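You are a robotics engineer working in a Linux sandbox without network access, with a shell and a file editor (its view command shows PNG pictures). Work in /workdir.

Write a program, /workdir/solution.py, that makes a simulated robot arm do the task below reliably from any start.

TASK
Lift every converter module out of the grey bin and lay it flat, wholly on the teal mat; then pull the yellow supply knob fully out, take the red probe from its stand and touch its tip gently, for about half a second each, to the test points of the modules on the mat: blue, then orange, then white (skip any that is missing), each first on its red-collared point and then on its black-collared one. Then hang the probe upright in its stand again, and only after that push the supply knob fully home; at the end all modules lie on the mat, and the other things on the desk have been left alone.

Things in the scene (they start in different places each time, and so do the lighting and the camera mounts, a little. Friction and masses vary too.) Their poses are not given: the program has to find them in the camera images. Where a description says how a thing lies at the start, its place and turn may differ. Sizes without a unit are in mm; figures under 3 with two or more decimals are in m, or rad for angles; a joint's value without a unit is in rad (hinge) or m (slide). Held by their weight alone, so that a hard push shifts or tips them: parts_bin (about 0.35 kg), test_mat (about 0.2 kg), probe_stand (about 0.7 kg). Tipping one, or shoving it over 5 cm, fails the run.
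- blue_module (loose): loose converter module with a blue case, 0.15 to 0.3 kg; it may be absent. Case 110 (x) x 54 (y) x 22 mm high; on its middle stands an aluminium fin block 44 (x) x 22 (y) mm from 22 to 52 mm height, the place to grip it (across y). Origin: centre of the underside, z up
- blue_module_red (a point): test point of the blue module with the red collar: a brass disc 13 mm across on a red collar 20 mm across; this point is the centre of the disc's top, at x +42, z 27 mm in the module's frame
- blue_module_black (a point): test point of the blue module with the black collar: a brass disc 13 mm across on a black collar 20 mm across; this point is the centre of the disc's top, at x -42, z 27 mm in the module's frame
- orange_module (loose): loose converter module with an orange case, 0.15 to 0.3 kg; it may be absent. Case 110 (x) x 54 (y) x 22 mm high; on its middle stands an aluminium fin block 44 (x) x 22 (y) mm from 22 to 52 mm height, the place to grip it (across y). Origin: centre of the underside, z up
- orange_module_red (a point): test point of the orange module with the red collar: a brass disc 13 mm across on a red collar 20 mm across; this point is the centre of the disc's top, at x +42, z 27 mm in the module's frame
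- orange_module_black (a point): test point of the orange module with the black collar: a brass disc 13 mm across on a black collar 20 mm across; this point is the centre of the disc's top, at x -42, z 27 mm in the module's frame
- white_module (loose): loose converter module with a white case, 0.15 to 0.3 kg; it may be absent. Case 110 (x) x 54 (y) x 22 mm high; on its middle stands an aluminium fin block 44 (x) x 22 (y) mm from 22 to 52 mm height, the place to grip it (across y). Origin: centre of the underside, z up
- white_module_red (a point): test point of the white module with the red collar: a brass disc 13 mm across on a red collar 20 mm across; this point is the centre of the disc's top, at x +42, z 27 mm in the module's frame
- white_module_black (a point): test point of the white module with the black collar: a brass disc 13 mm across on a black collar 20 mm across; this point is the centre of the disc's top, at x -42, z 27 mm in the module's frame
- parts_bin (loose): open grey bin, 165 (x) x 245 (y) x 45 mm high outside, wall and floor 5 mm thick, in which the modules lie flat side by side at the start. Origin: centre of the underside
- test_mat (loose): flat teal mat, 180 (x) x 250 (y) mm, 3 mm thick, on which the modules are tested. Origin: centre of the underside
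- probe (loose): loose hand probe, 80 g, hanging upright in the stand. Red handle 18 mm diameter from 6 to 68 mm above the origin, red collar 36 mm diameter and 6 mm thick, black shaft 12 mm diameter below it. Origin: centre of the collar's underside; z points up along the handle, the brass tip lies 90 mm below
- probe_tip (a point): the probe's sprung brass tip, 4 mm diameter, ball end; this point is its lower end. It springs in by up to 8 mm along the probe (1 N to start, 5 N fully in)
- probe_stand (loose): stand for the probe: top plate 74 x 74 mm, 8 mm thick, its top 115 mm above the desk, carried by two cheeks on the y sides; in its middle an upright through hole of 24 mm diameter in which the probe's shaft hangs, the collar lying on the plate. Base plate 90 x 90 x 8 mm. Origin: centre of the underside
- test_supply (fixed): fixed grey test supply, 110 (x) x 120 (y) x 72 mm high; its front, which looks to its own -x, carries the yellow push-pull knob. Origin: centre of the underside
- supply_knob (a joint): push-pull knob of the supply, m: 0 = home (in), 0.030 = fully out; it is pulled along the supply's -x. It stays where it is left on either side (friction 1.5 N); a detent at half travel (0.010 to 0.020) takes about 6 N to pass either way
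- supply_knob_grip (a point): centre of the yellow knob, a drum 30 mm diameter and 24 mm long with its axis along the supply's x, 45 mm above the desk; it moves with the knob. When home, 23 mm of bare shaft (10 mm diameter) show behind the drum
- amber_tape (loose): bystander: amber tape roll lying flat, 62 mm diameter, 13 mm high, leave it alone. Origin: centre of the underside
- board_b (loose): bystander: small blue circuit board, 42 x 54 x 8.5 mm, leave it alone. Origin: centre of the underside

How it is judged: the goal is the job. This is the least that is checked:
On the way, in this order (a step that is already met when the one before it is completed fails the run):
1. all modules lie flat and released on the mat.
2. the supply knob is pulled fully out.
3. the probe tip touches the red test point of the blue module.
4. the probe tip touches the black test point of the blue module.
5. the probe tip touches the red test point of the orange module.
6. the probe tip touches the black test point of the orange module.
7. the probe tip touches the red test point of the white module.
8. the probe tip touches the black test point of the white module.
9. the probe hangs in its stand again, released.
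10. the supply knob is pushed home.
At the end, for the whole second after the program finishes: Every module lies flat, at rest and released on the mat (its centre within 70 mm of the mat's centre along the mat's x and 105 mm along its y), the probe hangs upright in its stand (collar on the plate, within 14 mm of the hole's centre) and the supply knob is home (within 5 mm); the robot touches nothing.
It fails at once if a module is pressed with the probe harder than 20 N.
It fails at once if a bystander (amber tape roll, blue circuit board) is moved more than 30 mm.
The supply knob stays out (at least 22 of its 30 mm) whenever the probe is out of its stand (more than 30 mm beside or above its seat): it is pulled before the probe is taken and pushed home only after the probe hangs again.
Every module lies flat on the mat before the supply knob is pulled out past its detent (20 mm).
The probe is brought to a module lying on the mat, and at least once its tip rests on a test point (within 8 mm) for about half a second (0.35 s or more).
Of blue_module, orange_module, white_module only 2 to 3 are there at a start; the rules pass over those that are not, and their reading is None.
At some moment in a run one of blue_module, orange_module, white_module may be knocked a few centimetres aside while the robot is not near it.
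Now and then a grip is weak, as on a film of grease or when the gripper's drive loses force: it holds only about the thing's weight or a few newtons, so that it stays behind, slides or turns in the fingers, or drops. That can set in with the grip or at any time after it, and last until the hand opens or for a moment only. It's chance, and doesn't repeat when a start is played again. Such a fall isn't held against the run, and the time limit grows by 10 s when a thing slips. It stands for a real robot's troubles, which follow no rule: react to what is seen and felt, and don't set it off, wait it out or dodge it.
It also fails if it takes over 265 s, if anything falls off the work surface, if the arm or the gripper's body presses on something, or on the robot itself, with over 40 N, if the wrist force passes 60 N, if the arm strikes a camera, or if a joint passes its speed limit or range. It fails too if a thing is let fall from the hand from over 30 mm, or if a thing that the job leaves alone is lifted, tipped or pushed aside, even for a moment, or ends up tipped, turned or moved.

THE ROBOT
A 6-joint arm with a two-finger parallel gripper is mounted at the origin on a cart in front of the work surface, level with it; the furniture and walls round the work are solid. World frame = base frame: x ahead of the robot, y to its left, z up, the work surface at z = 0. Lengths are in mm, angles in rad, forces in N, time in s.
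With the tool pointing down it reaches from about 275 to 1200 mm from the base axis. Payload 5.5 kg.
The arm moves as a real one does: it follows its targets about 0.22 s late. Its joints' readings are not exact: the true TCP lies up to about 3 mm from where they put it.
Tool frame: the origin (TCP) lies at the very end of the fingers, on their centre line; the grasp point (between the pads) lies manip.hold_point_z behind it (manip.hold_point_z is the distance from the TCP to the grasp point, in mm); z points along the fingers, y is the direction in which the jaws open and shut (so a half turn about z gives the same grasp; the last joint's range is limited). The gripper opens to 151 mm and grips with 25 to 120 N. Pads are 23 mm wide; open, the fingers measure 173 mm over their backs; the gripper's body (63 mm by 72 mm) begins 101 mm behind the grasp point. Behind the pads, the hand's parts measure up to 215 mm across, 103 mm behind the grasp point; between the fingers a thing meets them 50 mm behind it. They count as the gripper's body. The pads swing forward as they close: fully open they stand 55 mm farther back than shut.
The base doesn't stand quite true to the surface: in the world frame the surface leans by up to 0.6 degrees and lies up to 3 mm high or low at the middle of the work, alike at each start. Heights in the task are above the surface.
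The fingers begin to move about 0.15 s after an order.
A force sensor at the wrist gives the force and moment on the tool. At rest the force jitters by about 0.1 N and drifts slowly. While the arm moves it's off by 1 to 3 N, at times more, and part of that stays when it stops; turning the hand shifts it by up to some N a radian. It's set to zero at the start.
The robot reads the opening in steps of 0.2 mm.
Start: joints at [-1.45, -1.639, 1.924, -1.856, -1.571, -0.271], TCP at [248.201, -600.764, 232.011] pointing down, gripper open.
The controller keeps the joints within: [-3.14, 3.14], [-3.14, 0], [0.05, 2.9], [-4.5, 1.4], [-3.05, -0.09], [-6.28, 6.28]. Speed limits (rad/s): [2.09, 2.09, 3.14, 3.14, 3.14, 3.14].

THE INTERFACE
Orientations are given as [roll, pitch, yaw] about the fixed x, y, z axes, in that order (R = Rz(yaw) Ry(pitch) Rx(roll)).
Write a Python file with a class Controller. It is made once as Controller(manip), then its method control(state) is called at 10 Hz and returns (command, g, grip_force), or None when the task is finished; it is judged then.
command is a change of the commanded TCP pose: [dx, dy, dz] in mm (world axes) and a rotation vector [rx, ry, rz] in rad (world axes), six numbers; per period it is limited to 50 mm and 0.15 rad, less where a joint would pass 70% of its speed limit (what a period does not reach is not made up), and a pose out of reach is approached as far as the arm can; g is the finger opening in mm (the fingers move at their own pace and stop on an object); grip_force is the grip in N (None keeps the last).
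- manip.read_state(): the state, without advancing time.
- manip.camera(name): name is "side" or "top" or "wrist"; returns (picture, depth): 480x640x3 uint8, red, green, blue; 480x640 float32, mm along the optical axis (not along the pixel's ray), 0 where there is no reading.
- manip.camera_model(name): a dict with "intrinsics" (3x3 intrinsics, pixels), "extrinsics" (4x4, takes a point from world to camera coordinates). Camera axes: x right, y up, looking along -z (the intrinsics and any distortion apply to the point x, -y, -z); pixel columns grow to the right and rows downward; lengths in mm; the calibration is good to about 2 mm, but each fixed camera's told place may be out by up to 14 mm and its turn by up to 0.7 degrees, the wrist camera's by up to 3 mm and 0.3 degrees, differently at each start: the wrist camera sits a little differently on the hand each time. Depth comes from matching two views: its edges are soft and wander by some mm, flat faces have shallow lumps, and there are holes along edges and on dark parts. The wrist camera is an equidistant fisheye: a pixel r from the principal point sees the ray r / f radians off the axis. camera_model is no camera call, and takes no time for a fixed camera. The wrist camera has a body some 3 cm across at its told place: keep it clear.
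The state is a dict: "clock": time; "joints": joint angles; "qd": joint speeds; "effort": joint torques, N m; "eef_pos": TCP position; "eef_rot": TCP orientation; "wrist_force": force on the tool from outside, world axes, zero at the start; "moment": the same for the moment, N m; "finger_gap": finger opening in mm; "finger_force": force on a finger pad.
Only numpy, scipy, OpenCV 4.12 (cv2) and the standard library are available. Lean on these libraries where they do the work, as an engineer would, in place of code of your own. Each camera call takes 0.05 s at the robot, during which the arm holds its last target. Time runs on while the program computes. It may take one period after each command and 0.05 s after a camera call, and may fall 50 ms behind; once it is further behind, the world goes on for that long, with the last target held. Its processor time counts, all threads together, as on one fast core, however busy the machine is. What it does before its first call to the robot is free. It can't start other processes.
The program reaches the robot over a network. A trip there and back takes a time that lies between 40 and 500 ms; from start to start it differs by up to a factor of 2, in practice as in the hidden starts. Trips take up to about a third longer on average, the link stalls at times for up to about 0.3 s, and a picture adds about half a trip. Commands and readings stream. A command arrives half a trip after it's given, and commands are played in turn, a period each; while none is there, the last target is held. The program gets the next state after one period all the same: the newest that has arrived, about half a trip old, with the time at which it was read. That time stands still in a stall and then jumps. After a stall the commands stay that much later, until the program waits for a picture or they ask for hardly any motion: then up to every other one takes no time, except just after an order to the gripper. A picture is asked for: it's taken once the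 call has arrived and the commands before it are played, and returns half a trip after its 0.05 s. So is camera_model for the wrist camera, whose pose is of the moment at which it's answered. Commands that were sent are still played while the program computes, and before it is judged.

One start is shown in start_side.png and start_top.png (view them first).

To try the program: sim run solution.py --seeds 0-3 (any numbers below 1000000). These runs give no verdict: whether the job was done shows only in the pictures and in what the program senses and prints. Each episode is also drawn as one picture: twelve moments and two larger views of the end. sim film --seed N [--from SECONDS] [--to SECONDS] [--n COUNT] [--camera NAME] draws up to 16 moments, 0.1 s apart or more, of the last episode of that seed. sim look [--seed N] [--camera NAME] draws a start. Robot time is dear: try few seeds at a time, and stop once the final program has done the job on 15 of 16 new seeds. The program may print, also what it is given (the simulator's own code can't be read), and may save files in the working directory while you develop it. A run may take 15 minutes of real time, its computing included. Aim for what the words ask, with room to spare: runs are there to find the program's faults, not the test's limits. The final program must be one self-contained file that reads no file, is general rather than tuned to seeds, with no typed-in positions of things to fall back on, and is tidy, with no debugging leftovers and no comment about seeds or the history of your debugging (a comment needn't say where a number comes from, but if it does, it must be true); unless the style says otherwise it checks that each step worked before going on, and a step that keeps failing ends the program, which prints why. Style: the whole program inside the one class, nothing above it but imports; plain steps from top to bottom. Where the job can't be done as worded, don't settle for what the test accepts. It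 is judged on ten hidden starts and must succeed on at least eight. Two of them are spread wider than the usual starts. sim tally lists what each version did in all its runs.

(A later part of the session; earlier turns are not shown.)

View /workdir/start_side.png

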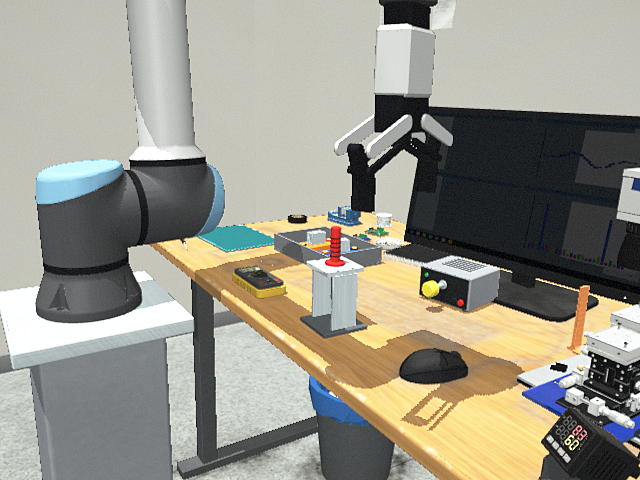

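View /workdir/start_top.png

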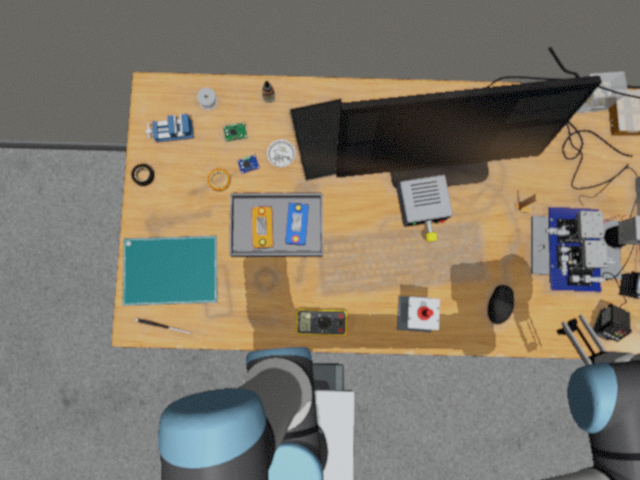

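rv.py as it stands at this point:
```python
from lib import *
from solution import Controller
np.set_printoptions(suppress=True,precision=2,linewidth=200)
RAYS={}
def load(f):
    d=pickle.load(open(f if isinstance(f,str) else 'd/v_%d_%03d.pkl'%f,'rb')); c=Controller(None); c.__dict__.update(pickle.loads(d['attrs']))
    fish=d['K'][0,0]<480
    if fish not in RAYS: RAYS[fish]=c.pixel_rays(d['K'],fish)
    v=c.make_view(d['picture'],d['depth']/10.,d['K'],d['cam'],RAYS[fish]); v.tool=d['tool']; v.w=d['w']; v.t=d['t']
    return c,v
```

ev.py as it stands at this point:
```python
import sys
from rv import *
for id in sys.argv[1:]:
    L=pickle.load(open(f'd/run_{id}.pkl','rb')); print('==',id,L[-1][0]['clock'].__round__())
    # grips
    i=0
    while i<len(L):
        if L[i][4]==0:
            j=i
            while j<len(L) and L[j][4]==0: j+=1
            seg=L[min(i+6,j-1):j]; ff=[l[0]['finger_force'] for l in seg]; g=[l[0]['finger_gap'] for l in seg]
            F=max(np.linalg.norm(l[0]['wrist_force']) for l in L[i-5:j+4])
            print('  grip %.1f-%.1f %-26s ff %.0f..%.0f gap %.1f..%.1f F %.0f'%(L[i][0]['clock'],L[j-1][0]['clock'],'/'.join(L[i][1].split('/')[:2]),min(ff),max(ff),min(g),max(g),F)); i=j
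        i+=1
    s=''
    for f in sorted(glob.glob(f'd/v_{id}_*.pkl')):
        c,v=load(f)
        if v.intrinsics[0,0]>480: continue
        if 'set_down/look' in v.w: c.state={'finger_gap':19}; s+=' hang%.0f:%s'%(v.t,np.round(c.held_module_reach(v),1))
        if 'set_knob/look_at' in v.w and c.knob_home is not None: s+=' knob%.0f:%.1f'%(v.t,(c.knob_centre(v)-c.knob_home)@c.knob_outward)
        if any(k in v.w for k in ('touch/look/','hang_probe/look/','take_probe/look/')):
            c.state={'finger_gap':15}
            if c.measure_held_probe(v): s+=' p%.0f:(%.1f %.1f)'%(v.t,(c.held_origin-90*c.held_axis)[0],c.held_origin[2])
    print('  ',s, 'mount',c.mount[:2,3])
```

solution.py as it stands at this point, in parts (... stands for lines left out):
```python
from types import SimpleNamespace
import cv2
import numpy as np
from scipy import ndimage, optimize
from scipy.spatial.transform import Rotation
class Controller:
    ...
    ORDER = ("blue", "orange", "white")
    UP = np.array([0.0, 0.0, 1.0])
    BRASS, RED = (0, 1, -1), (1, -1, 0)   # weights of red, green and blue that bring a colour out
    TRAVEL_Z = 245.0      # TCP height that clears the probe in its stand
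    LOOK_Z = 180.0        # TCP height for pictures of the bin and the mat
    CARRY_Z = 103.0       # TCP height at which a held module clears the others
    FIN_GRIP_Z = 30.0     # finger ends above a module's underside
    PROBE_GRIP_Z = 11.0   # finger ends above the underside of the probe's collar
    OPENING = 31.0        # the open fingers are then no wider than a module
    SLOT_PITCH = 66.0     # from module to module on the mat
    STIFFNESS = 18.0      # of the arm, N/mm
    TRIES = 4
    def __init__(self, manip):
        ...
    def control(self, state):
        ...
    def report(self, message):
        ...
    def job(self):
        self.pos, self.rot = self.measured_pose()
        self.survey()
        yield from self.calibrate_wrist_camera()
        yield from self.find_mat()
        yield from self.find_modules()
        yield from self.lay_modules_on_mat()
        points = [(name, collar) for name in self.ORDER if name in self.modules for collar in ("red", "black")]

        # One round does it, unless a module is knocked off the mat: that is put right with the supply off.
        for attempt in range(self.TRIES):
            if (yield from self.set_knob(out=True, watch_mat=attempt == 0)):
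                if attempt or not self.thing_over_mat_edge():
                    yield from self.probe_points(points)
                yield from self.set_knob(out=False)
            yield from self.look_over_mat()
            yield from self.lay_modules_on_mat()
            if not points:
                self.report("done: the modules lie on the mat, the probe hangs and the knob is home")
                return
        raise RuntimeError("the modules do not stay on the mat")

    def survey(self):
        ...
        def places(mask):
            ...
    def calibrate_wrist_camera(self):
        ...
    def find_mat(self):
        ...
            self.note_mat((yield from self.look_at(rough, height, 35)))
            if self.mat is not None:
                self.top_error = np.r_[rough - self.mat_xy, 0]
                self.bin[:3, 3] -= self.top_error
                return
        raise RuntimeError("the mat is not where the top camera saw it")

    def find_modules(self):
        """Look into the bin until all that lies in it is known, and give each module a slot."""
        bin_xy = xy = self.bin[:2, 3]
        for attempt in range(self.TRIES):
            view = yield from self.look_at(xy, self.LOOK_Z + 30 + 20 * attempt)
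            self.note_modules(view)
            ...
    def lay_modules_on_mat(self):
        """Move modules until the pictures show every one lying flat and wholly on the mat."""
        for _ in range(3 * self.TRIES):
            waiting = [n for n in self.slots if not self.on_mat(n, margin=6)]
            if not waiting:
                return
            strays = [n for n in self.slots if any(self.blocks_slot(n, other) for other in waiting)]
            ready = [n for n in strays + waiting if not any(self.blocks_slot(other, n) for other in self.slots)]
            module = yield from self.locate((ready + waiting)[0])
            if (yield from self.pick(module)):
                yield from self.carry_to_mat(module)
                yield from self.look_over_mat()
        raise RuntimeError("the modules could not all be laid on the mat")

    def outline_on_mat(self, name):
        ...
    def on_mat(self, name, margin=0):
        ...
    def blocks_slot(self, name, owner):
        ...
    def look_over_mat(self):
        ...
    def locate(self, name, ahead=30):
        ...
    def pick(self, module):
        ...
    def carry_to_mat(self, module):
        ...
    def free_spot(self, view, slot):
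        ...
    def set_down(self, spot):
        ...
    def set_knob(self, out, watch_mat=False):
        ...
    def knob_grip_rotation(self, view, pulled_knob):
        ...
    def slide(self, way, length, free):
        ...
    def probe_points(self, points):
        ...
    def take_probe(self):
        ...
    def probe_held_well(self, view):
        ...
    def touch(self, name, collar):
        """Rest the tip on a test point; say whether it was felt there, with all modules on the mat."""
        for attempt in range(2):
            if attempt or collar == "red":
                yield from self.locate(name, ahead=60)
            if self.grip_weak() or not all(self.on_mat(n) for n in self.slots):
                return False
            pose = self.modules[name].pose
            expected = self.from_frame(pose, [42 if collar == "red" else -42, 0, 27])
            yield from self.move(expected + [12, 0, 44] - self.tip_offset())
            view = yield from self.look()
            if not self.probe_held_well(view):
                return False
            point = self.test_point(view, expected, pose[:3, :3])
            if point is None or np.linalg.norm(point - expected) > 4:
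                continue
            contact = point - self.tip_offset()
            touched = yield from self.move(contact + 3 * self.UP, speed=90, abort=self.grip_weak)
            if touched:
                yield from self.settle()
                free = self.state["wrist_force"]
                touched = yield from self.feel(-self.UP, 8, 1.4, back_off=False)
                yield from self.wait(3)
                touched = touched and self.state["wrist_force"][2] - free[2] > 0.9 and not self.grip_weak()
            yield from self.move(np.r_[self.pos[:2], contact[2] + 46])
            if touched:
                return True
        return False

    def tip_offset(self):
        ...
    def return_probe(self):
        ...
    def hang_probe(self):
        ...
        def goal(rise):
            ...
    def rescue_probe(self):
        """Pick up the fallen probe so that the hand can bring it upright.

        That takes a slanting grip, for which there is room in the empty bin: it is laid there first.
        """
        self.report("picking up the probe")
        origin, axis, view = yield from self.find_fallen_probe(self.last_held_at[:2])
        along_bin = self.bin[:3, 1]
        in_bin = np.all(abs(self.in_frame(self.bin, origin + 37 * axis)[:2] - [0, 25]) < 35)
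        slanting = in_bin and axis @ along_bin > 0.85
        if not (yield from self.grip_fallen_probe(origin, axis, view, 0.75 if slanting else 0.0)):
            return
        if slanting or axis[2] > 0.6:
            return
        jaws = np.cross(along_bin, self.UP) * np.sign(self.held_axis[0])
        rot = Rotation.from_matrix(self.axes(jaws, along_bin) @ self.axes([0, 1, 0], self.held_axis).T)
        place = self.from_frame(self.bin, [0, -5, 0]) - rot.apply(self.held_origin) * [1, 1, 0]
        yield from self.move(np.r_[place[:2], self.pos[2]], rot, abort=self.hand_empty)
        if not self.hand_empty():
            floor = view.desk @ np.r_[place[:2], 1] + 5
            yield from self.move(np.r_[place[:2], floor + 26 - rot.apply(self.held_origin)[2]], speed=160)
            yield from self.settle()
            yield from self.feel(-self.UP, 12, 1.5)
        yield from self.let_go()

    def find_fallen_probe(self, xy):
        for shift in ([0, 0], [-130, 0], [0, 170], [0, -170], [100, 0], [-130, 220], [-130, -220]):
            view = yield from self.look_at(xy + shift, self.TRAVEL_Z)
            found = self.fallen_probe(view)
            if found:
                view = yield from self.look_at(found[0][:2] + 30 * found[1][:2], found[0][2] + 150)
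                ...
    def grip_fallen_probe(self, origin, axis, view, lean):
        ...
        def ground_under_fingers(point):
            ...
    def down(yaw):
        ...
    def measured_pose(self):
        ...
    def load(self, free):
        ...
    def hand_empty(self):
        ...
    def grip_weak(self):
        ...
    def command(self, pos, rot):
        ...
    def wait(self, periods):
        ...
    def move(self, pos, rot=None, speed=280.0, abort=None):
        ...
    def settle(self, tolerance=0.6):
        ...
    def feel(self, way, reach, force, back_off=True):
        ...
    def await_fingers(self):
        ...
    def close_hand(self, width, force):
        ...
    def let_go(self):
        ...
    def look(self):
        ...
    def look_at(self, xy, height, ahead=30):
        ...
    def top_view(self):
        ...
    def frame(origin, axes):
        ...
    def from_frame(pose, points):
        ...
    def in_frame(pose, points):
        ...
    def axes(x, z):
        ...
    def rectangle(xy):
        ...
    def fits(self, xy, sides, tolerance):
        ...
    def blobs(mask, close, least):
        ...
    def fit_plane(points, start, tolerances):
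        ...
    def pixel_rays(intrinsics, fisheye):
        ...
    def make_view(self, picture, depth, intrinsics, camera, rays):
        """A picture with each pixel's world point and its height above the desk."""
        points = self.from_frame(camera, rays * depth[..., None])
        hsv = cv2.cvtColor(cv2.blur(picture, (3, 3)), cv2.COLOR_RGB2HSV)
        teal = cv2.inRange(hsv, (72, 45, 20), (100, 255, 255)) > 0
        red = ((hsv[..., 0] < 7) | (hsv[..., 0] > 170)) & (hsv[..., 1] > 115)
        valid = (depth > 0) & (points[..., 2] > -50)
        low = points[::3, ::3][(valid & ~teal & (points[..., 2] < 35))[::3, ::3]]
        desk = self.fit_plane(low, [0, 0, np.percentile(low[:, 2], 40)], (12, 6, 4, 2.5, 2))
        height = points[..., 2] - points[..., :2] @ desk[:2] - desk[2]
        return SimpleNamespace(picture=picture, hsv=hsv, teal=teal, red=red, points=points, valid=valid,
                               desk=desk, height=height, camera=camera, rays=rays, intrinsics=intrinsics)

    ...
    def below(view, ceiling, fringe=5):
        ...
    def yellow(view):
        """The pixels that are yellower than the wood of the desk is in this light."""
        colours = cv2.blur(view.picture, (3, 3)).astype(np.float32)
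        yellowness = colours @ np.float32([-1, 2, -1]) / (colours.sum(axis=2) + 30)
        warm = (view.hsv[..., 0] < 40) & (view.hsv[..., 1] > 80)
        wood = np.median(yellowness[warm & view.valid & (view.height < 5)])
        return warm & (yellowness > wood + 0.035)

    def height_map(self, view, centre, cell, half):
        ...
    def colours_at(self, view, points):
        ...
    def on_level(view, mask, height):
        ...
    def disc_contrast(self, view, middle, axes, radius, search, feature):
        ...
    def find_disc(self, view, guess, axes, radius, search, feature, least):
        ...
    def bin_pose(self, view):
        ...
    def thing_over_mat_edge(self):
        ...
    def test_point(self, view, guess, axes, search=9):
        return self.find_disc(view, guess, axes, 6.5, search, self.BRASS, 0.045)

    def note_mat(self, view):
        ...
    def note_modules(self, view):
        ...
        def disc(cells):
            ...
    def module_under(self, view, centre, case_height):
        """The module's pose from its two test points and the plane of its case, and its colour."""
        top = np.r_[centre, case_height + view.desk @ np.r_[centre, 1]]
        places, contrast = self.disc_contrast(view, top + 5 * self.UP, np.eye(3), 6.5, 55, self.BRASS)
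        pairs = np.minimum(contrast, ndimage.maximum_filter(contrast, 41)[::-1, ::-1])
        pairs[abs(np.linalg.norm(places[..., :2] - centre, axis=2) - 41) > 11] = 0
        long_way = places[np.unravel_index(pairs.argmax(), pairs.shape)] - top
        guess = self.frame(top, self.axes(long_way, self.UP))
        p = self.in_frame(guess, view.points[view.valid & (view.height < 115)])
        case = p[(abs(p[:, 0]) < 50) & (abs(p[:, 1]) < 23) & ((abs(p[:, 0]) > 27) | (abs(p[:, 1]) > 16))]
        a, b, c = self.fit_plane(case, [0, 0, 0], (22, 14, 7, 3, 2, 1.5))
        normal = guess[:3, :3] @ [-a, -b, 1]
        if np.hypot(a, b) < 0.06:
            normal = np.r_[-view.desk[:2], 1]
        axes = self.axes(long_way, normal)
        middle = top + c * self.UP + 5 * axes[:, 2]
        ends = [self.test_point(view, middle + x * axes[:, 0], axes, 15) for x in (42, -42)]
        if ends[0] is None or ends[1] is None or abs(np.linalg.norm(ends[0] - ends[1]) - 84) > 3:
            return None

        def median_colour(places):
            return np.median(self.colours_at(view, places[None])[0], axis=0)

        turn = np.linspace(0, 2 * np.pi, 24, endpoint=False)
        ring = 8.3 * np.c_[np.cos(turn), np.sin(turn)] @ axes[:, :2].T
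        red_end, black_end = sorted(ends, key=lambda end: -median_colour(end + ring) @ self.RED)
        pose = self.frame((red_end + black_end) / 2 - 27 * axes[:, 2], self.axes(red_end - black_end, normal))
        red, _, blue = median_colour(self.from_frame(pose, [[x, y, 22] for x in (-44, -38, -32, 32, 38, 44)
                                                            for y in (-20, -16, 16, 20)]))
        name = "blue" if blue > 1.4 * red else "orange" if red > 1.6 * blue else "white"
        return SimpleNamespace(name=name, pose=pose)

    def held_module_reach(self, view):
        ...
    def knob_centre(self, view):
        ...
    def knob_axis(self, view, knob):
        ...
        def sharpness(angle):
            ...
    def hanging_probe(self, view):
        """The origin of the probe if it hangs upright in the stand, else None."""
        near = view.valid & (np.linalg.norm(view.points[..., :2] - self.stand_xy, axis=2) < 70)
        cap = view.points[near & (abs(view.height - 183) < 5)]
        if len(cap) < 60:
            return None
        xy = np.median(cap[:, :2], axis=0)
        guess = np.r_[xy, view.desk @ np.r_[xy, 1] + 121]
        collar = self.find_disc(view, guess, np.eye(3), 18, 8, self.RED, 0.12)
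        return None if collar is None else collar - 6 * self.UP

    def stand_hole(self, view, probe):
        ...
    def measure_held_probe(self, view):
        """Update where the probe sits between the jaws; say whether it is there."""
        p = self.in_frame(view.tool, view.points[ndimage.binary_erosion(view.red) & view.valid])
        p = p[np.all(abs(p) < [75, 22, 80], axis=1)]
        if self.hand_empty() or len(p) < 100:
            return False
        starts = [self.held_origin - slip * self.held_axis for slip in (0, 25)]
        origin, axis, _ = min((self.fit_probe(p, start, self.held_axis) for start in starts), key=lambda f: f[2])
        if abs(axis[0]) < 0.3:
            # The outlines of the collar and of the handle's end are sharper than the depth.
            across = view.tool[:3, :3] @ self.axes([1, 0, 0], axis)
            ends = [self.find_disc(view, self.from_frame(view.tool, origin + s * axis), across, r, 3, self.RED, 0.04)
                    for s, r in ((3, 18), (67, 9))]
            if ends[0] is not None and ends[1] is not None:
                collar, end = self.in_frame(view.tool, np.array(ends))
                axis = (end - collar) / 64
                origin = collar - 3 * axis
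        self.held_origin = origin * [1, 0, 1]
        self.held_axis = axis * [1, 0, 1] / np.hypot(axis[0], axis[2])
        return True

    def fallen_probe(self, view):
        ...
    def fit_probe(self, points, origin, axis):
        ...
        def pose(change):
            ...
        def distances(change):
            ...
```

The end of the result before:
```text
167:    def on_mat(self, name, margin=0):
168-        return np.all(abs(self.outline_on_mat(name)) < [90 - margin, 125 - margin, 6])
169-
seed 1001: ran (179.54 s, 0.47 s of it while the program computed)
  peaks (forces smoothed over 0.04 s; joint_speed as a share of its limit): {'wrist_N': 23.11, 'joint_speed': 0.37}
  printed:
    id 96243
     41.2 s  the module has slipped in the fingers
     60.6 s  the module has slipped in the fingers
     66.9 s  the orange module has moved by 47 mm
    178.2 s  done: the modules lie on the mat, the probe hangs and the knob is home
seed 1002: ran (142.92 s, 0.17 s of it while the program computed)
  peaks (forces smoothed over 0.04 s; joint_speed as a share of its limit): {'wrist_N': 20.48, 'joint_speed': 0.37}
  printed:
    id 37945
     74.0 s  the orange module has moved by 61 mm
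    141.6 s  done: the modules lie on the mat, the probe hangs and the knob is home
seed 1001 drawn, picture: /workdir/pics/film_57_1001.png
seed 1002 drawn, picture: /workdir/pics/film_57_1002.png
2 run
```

```bash
cd /workdir; sim run solution.py --seeds 2000-2007 | grep -v -e printed -e drawn
```

```bash
cd /workdir; sim run solution.py --seeds 2008-2015 | grep -v -e printed -e drawn
```

```text
seed 2000: ran (7.21 s, 0.23 s of it while the program computed)
  peaks (forces smoothed over 0.04 s; joint_speed as a share of its limit): {'wrist_N': 0.91, 'joint_speed': 0.37}
      5.8 s  stopped: the probe is not in its stand
seed 2001: ran (125.15 s, 0.2 s of it while the program computed)
  peaks (forces smoothed over 0.04 s; joint_speed as a share of its limit): {'wrist_N': 16.7, 'joint_speed': 0.37}
    123.8 s  done: the modules lie on the mat, the probe hangs and the knob is home
seed 2002: ran (157.01 s, 0.2 s of it while the program computed)
  peaks (forces smoothed over 0.04 s; joint_speed as a share of its limit): {'wrist_N': 17.86, 'joint_speed': 0.37}
     24.6 s  the module has slipped in the fingers
    155.7 s  done: the modules lie on the mat, the probe hangs and the knob is home
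seed 2003: ran (152.8 s, 0.35 s of it while the program computed)
  peaks (forces smoothed over 0.04 s; joint_speed as a share of its limit): {'wrist_N': 18.1, 'joint_speed': 0.37}
    151.5 s  done: the modules lie on the mat, the probe hangs and the knob is home
seed 2004: ran (128.04 s, 0.23 s of it while the program computed)
  peaks (forces smoothed over 0.04 s; joint_speed as a share of its limit): {'wrist_N': 19.34, 'joint_speed': 0.36}
     74.4 s  the blue module has moved by 33 mm
    126.7 s  done: the modules lie on the mat, the probe hangs and the knob is home
seed 2005: ran (139.03 s, 0.2 s of it while the program computed)
  peaks (forces smoothed over 0.04 s; joint_speed as a share of its limit): {'wrist_N': 20.69, 'joint_speed': 0.37}
     44.2 s  the blue module has moved by 52 mm
     49.3 s  the grip on the blue module has failed
    137.7 s  done: the modules lie on the mat, the probe hangs and the knob is home
seed 2006: ran (140.17 s, 0.21 s of it while the program computed)
  peaks (forces smoothed over 0.04 s; joint_speed as a share of its limit): {'wrist_N': 18.1, 'joint_speed': 0.37}
     52.5 s  the blue module has moved by 70 mm
    138.8 s  done: the modules lie on the mat, the probe hangs and the knob is home
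seed 2007: ran (158.72 s, 0.22 s of it while the program computed)
  peaks (forces smoothed over 0.04 s; joint_speed as a share of its limit): {'wrist_N': 24.3, 'joint_speed': 0.37}
     18.5 s  the grip on the blue module has failed
     37.9 s  the orange module has moved by 35 mm
    157.4 s  done: the modules lie on the mat, the probe hangs and the knob is home
8 run
```

```text
seed 2008: ran (129.41 s, 0.23 s of it while the program computed)
  peaks (forces smoothed over 0.04 s; joint_speed as a share of its limit): {'wrist_N': 23.43, 'joint_speed': 0.37}
    128.1 s  done: the modules lie on the mat, the probe hangs and the knob is home
seed 2009: ran (140.32 s, 0.15 s of it while the program computed)
  peaks (forces smoothed over 0.04 s; joint_speed as a share of its limit): {'wrist_N': 17.42, 'joint_speed': 0.4}
     55.0 s  the white module has moved by 47 mm
    138.9 s  done: the modules lie on the mat, the probe hangs and the knob is home
seed 2010: ran (146.12 s, 0.19 s of it while the program computed)
  peaks (forces smoothed over 0.04 s; joint_speed as a share of its limit): {'wrist_N': 16.44, 'joint_speed': 0.37}
     49.1 s  the blue module has moved by 35 mm
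    144.8 s  done: the modules lie on the mat, the probe hangs and the knob is home
seed 2011: ran (151.77 s, 0.41 s of it while the program computed)
  peaks (forces smoothed over 0.04 s; joint_speed as a share of its limit): {'wrist_N': 21.36, 'joint_speed': 0.37}
     40.7 s  the module has slipped in the fingers
     47.9 s  the white module has moved by 36 mm
    150.4 s  done: the modules lie on the mat, the probe hangs and the knob is home
seed 2012: ran (139.32 s, 0.14 s of it while the program computed)
  peaks (forces smoothed over 0.04 s; joint_speed as a share of its limit): {'wrist_N': 19.94, 'joint_speed': 0.37}
     61.1 s  the white module has moved by 27 mm
    137.9 s  done: the modules lie on the mat, the probe hangs and the knob is home
seed 2013: ran (159.17 s, 0.28 s of it while the program computed)
  peaks (forces smoothed over 0.04 s; joint_speed as a share of its limit): {'wrist_N': 16.81, 'joint_speed': 0.37}
     66.4 s  the white module has moved by 74 mm
    157.8 s  done: the modules lie on the mat, the probe hangs and the knob is home
seed 2014: ran (116.73 s, 0.2 s of it while the program computed)
  peaks (forces smoothed over 0.04 s; joint_speed as a share of its limit): {'wrist_N': 21.45, 'joint_speed': 0.37}
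     67.7 s  the blue module has moved by 17 mm
     67.7 s  the white module has moved by 22 mm
    115.4 s  done: the modules lie on the mat, the probe hangs and the knob is home
seed 2015: ran (131.55 s, 0.2 s of it while the program computed)
  peaks (forces smoothed over 0.04 s; joint_speed as a share of its limit): {'wrist_N': 20.04, 'joint_speed': 0.37}
    130.2 s  done: the modules lie on the mat, the probe hangs and the knob is home
8 run
```

```bash
cd /workdir; cp pics/film_*_2000.png a.png; sim run dev.py --seeds 2000 | tee out.txt; id=$(grep -o 'id [0-9]*' out.txt | cut -c4-); python3 an.py $id v 0 7; python3 - $id <<'E'
from rv import *
import sys
for k in (1,2):
    c,v=load((int(sys.argv[1]),k)); near=v.valid&(np.linalg.norm(v.points[...,:2]-c.stand_xy,axis=2)<70)
    cap=v.points[near&(abs(v.height-183)<5)]; print(c.stand_xy,v.desk,len(cap),np.histogram(v.height[near],np.arange(170,200,2))[0])
    if len(cap):
        xy=np.median(cap[:,:2],axis=0); g=np.r_[xy,v.desk@np.r_[xy,1]+121]; pl,con=c.disc_contrast(v,g,np.eye(3),18,8,c.RED); print(xy,con.max(),pl[np.unravel_index(con.argmax(),con.shape)])
E
```

View /workdir/m.png

```text
seed 2000: ran (7.22 s, 0.26 s of it while the program computed)
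  peaks (forces smoothed over 0.04 s; joint_speed as a share of its limit): {'wrist_N': 0.9, 'joint_speed': 0.37}
  printed:
    id 54262
      5.9 s  stopped: the probe is not in its stand
seed 2000 drawn, picture: /workdir/pics/film_74_2000.png
1 run
[ 326.82 -356.1 ] [-0.    0.01  6.54] 429 [ 24  21  29  20  42  65 263  59   0   0   0   0   0   1]
[ 328.8  -371.02] 0.13412914 [ 327.3  -369.52  124.56]
[ 326.82 -356.1 ] [-0.    0.01  6.87] 340 [ 27  27  35  34  35  56 212  33   4   5   2   3   5   0]
[ 323.7  -371.29] 0.09770965 [ 324.7  -370.79  124.51]
```

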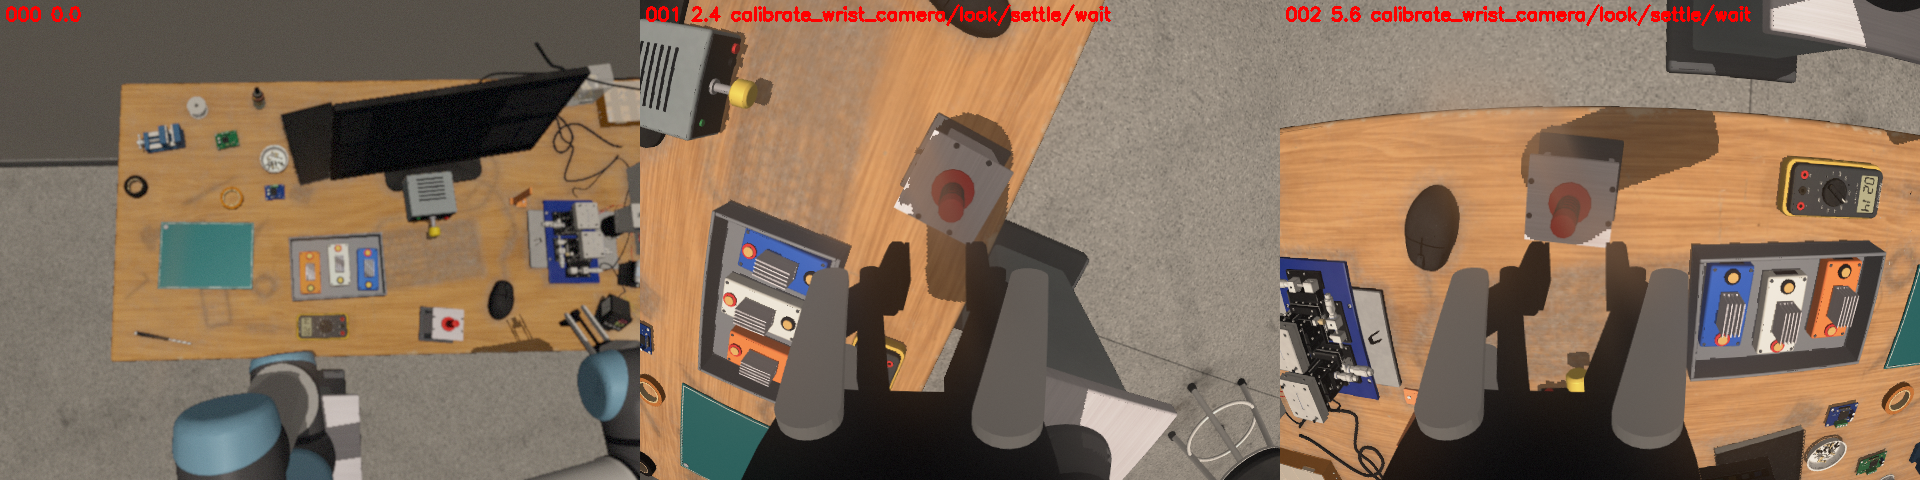

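```bash
cd /workdir; cp solution.py v2.py; python3 - <<'E'
exec(open('ed.py').read())
rep("self.RED, 0.12)","self.RED, 0.04)")
rep("self.BRASS, 0.045)","self.BRASS, 0.03)")
rep("(hsv[..., 1] > 115)","(hsv[..., 1] > 70)")
rep("(view.hsv[..., 1] > 80)","(view.hsv[..., 1] > 60)")
rep("(72, 45, 20)","(72, 35, 20)")
rep('blue > 1.4 * red else "orange" if red > 1.6 * blue','blue > 1.3 * red else "orange" if red > 1.45 * blue')
save()
E
cat > haze.py <<'E'
import rv,collections,sys
from rv import *
if len(sys.argv)>1:
    import v2; rv.Controller=v2.Controller
res=collections.defaultdict(list)
for f in sorted(glob.glob('d/v_*.pkl')):
    d=pickle.load(open(f,'rb')); w=d['w']
    if d['K'][0,0]>480:
        if d['t']<1:
            c,v=load(f); c.top_view=lambda:v; c.survey(); a=np.r_[c.mat_xy,c.stand_xy,c.knob_xy]
            import v2; c=v2.Controller(None); v=c.make_view(d['picture'],d['depth']/10.,d['K'],d['cam'],RAYS[False]); c.top_view=lambda:v; c.survey(); res['top'].append(abs(a-np.r_[c.mat_xy,c.stand_xy,c.knob_xy]).max())
        continue
    out=[]
    for add in (0,1):
        c,v=load(f); c.state={'finger_gap':15,'clock':0}; c.report=lambda m:None
        if add:
            pic=np.clip(d['picture']*.85+np.array([34,30,28]),0,255).astype(np.uint8); t=v.tool
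            v=c.make_view(pic,d['depth']/10.,d['K'],d['cam'],v.rays); v.tool=t
        try:
            if 'calibrate' in w and '54262' not in f or 'take_probe/look_at' in w: k='hang'; r=c.hanging_probe(v)
            elif 'set_knob' in w: k='knob'; r=c.knob_centre(v)
            elif 'touch/look/' in w: k='held'; r=c.held_origin-90*c.held_axis if c.measure_held_probe(v) and 1 else None; r=c.held_origin-90*c.held_axis if r is not None else None
            elif 'find_mat' in w: k='mat'; c.note_mat(v); r=None if c.mat is None else c.mat[:3,3]
            elif 'look_over_mat' in w or 'find_modules' in w: k='mod'; s=c.note_modules(v); r=np.concatenate([np.r_[s[n].pose[:3,3],40*s[n].pose[:3,0]] if n in s else np.zeros(6) for n in c.ORDER])
            else: break
        except RuntimeError: r=None
        out.append(r)
    if out: res[k].append(99 if out[0] is None or out[1] is None else abs(out[0]-out[1]).max())
for k,r in res.items(): print(k,len(r),np.sort(r)[-6:].round(1))
E
python3 haze.py old; python3 haze.py; python3 - <<'E'
from rv import *
for f in sorted(glob.glob('old/v_21631_*.pkl')+glob.glob('old/v_93696_*.pkl')):
    if 'find_fallen' in pickle.load(open(f,'rb'))['w']:
        c,v=load(f); print(f[-13:],c.fallen_probe(v))
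E
```

```text
top 11 [0. 0. 0. 0. 0. 0.]
hang 30 [0.  0.  0.  0.  0.5 0.5]
mat 10 [0.1 0.3 0.3 0.3 0.3 0.6]
mod 51 [0.2 0.3 0.3 0.3 0.3 0.4]
knob 41 [0.2 0.3 0.4 0.5 0.5 0.6]
held 46 [1.1 1.1 1.2 1.2 1.2 1.6]
top 11 [0.6 0.7 0.7 0.8 0.9 1.1]
hang 30 [0.  0.  0.  0.  0.5 0.5]
mat 10 [0.1 0.1 0.2 0.3 0.3 0.4]
mod 51 [  0.3   0.3   0.3   0.3   0.4 574.4]
knob 41 [0.2 0.2 0.2 0.2 0.2 0.2]
held 46 [1.3 1.3 1.4 1.5 2.5 8.3]
21631_023.pkl (array([447.21, 200.37,  42.58]), array([-0.91,  0.07,  0.41]))
21631_024.pkl (array([447.18, 199.94,  43.19]), array([-0.91,  0.06,  0.4 ]))
21631_025.pkl (array([ 497.99, -139.13,   25.45]), array([0.32, 0.94, 0.15]))
21631_026.pkl (array([ 499.45, -138.66,   24.96]), array([0.3 , 0.94, 0.17]))
93696_023.pkl (array([688.63, -19.9 ,  21.82]), array([0.21, 0.97, 0.15]))
93696_024.pkl (array([688.47, -18.47,  20.96]), array([0.22, 0.96, 0.16]))
93696_025.pkl (array([538.93, 272.37,  27.42]), array([0.07, 0.99, 0.16]))
93696_026.pkl (array([539.26, 272.24,  26.73]), array([0.06, 0.98, 0.17]))
93696_027.pkl (array([539.91, 273.27,  27.32]), array([0.02, 0.99, 0.15]))
93696_028.pkl (array([539.79, 272.45,  27.03]), array([0.04, 0.98, 0.17]))
93696_029.pkl (array([538.8 , 272.61,  27.32]), array([0.04, 0.99, 0.15]))
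93696_030.pkl (array([539.3 , 272.09,  27.18]), array([0.05, 0.99, 0.16]))
93696_031.pkl (array([539.74, 272.77,  27.2 ]), array([0.02, 0.99, 0.15]))
93696_032.pkl (array([539.29, 271.9 ,  26.99]), array([0.05, 0.98, 0.17]))
```

```bash
cd /workdir; sed -i 's/^for k,r in res.items/if 1:\n  pass\nfor k,r in res.items/; s/    if out: res\[k\]\(.*\)$/    if out: res[k]\1\n    if out and res[k][-1]>2: print(f,w,out)/' haze.py; python3 haze.py | tee h.txt; python3 - <<'E'
from rv import *
o=[]
for l in open('h.txt'):
    if l.startswith('d/'):
        f=l.split()[0]; c,v=load(f); d=pickle.load(open(f,'rb'))
        pic=np.clip(d['picture']*.85+np.array([34,30,28]),0,255).astype(np.uint8); v=c.make_view(pic,d['depth']/10.,d['K'],d['cam'],v.rays)
        im=pic[...,::-1].copy(); im[v.red]=(0,255,0); o.append(np.hstack([pic[...,::-1],im]))
cv2.imwrite('m.png',np.vstack(o))
E
```

View /workdir/m.png

```text
d/v_60027_016.pkl lay_modules_on_mat/look_over_mat/look_at/look/settle/wait [array([  0.  ,   0.  ,   0.  ,   0.  ,   0.  ,   0.  ,   0.  ,   0.  ,   0.  ,   0.  ,   0.  ,   0.  , 508.48, 223.71,   3.74,  39.53,  -6.09,  -0.22]), array([  0.  ,   0.  ,   0.  ,   0.  ,   0.  ,   0.  , 574.41, 298.47,   3.08,  39.99,   1.07,  -0.21, 508.48, 223.71,   3.74,  39.53,  -6.09,  -0.22])]
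d/v_82388_031.pkl probe_points/touch/look/settle/wait [array([ -1.18,   0.  , 100.89]), array([  1.36,   0.  , 101.22])]
d/v_82388_034.pkl probe_points/touch/look/settle/wait [array([ 10.81,   0.  , 100.5 ]), array([  2.47,  -0.  , 101.11])]
top 11 [0.6 0.7 0.7 0.8 0.9 1.1]
hang 30 [0.  0.  0.  0.  0.5 0.5]
mat 10 [0.1 0.1 0.2 0.3 0.3 0.4]
mod 51 [  0.3   0.3   0.3   0.3   0.4 574.4]
knob 41 [0.2 0.2 0.2 0.2 0.2 0.2]
held 46 [1.3 1.3 1.4 1.5 2.5 8.3]
```

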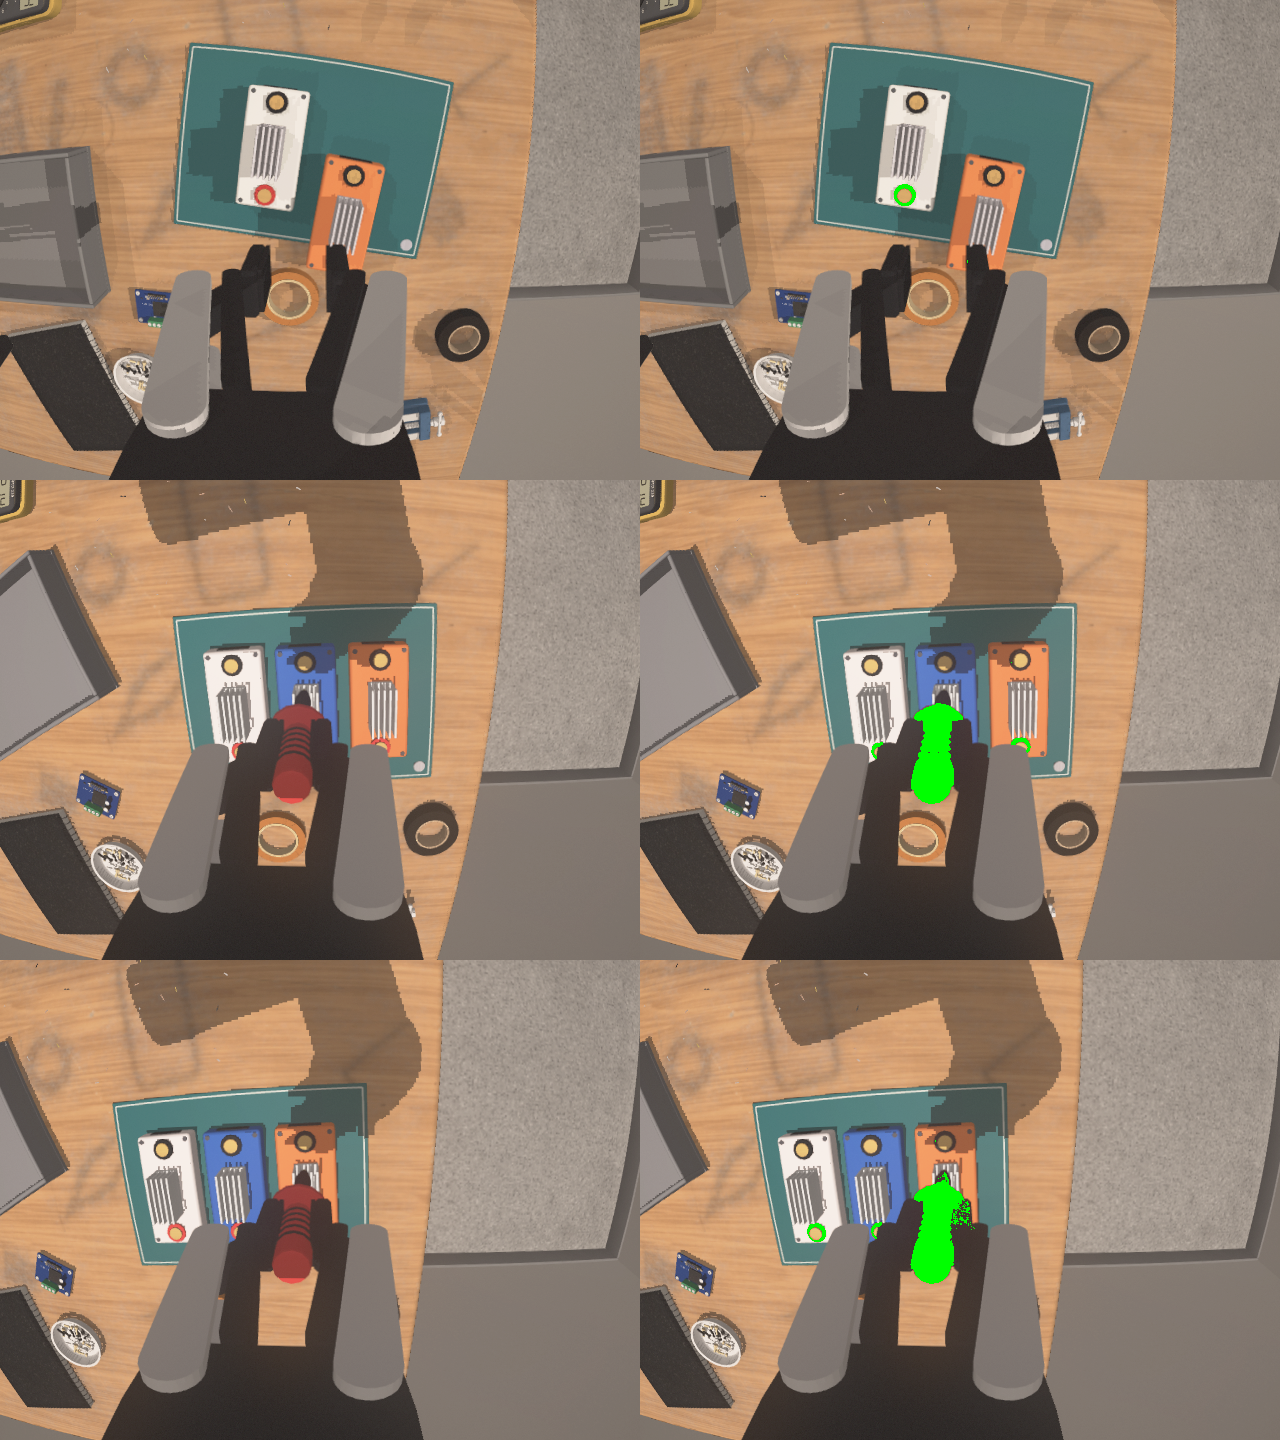

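```bash
cd /workdir; python3 - <<'E'
exec(open('ed.py').read())
rep("self.BRASS, 0.03)","self.BRASS, 0.045)")
rep("(hsv[..., 1] > 70)","(hsv[..., 1] > 100) & (hsv[..., 2] > 55)")
rep("for attempt in range(2):","for attempt in range(3):")
rep('''            yield from self.move(expected + [12, 0, 44] - self.tip_offset())
''','''            tip = self.tip_offset()
            yield from self.move(expected + [12, 0, 44] - tip)
''')
rep('''            if point is None or np.linalg.norm(point - expected) > 4:
                continue
''','''            if point is None or max(np.linalg.norm(point - expected), np.linalg.norm(self.tip_offset() - tip)) > 4:
                continue   # the module or the probe has shifted: measure both again
''')
save()
E
python3 haze.py; python3 - <<'E'
from rv import *
for k in (1,2):
    c,v=load((54262,k)); print(c.hanging_probe(v)); m=v.valid&(v.height>150)&(v.height<186)&(np.linalg.norm(v.points[...,:2]-[325,-371],axis=2)<11); print(np.percentile(v.hsv[m],[10,50,90],axis=0),v.red[m].mean())
x=[]
for f in sorted(glob.glob('d/v_*.pkl')):
    if any(k in pickle.load(open(f,'rb'))['w'] for k in ('touch/look/','hang_probe/look/','take_probe/look/')):
        c,v=load(f); c.state={'finger_gap':15}; c.measure_held_probe(v); x.append((c.held_origin-90*c.held_axis)[0])
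print(len(x),np.percentile(x,[0,5,50,95,100]))
E
```

```text
top 11 [0.3 0.4 0.4 0.5 0.5 0.6]
hang 30 [0.  0.  0.  0.  0.5 0.5]
mat 10 [0.1 0.1 0.2 0.3 0.3 0.4]
mod 51 [0.2 0.3 0.3 0.3 0.3 0.4]
knob 41 [0.2 0.2 0.2 0.2 0.2 0.2]
held 46 [1.1 1.1 1.1 1.3 1.4 1.4]
[ 327.3  -369.52  118.56]
[[  4. 116. 100.]
 [  5. 135. 123.]
 [  7. 140. 128.]] 0.8452380952380952
[ 324.7  -370.79  118.51]
[[  5. 113. 105.]
 [  6. 140. 124.]
 [  9. 159. 130.]] 0.5892575039494471
116 [-2.02 -1.44 -0.2   1.49  2.32]
```

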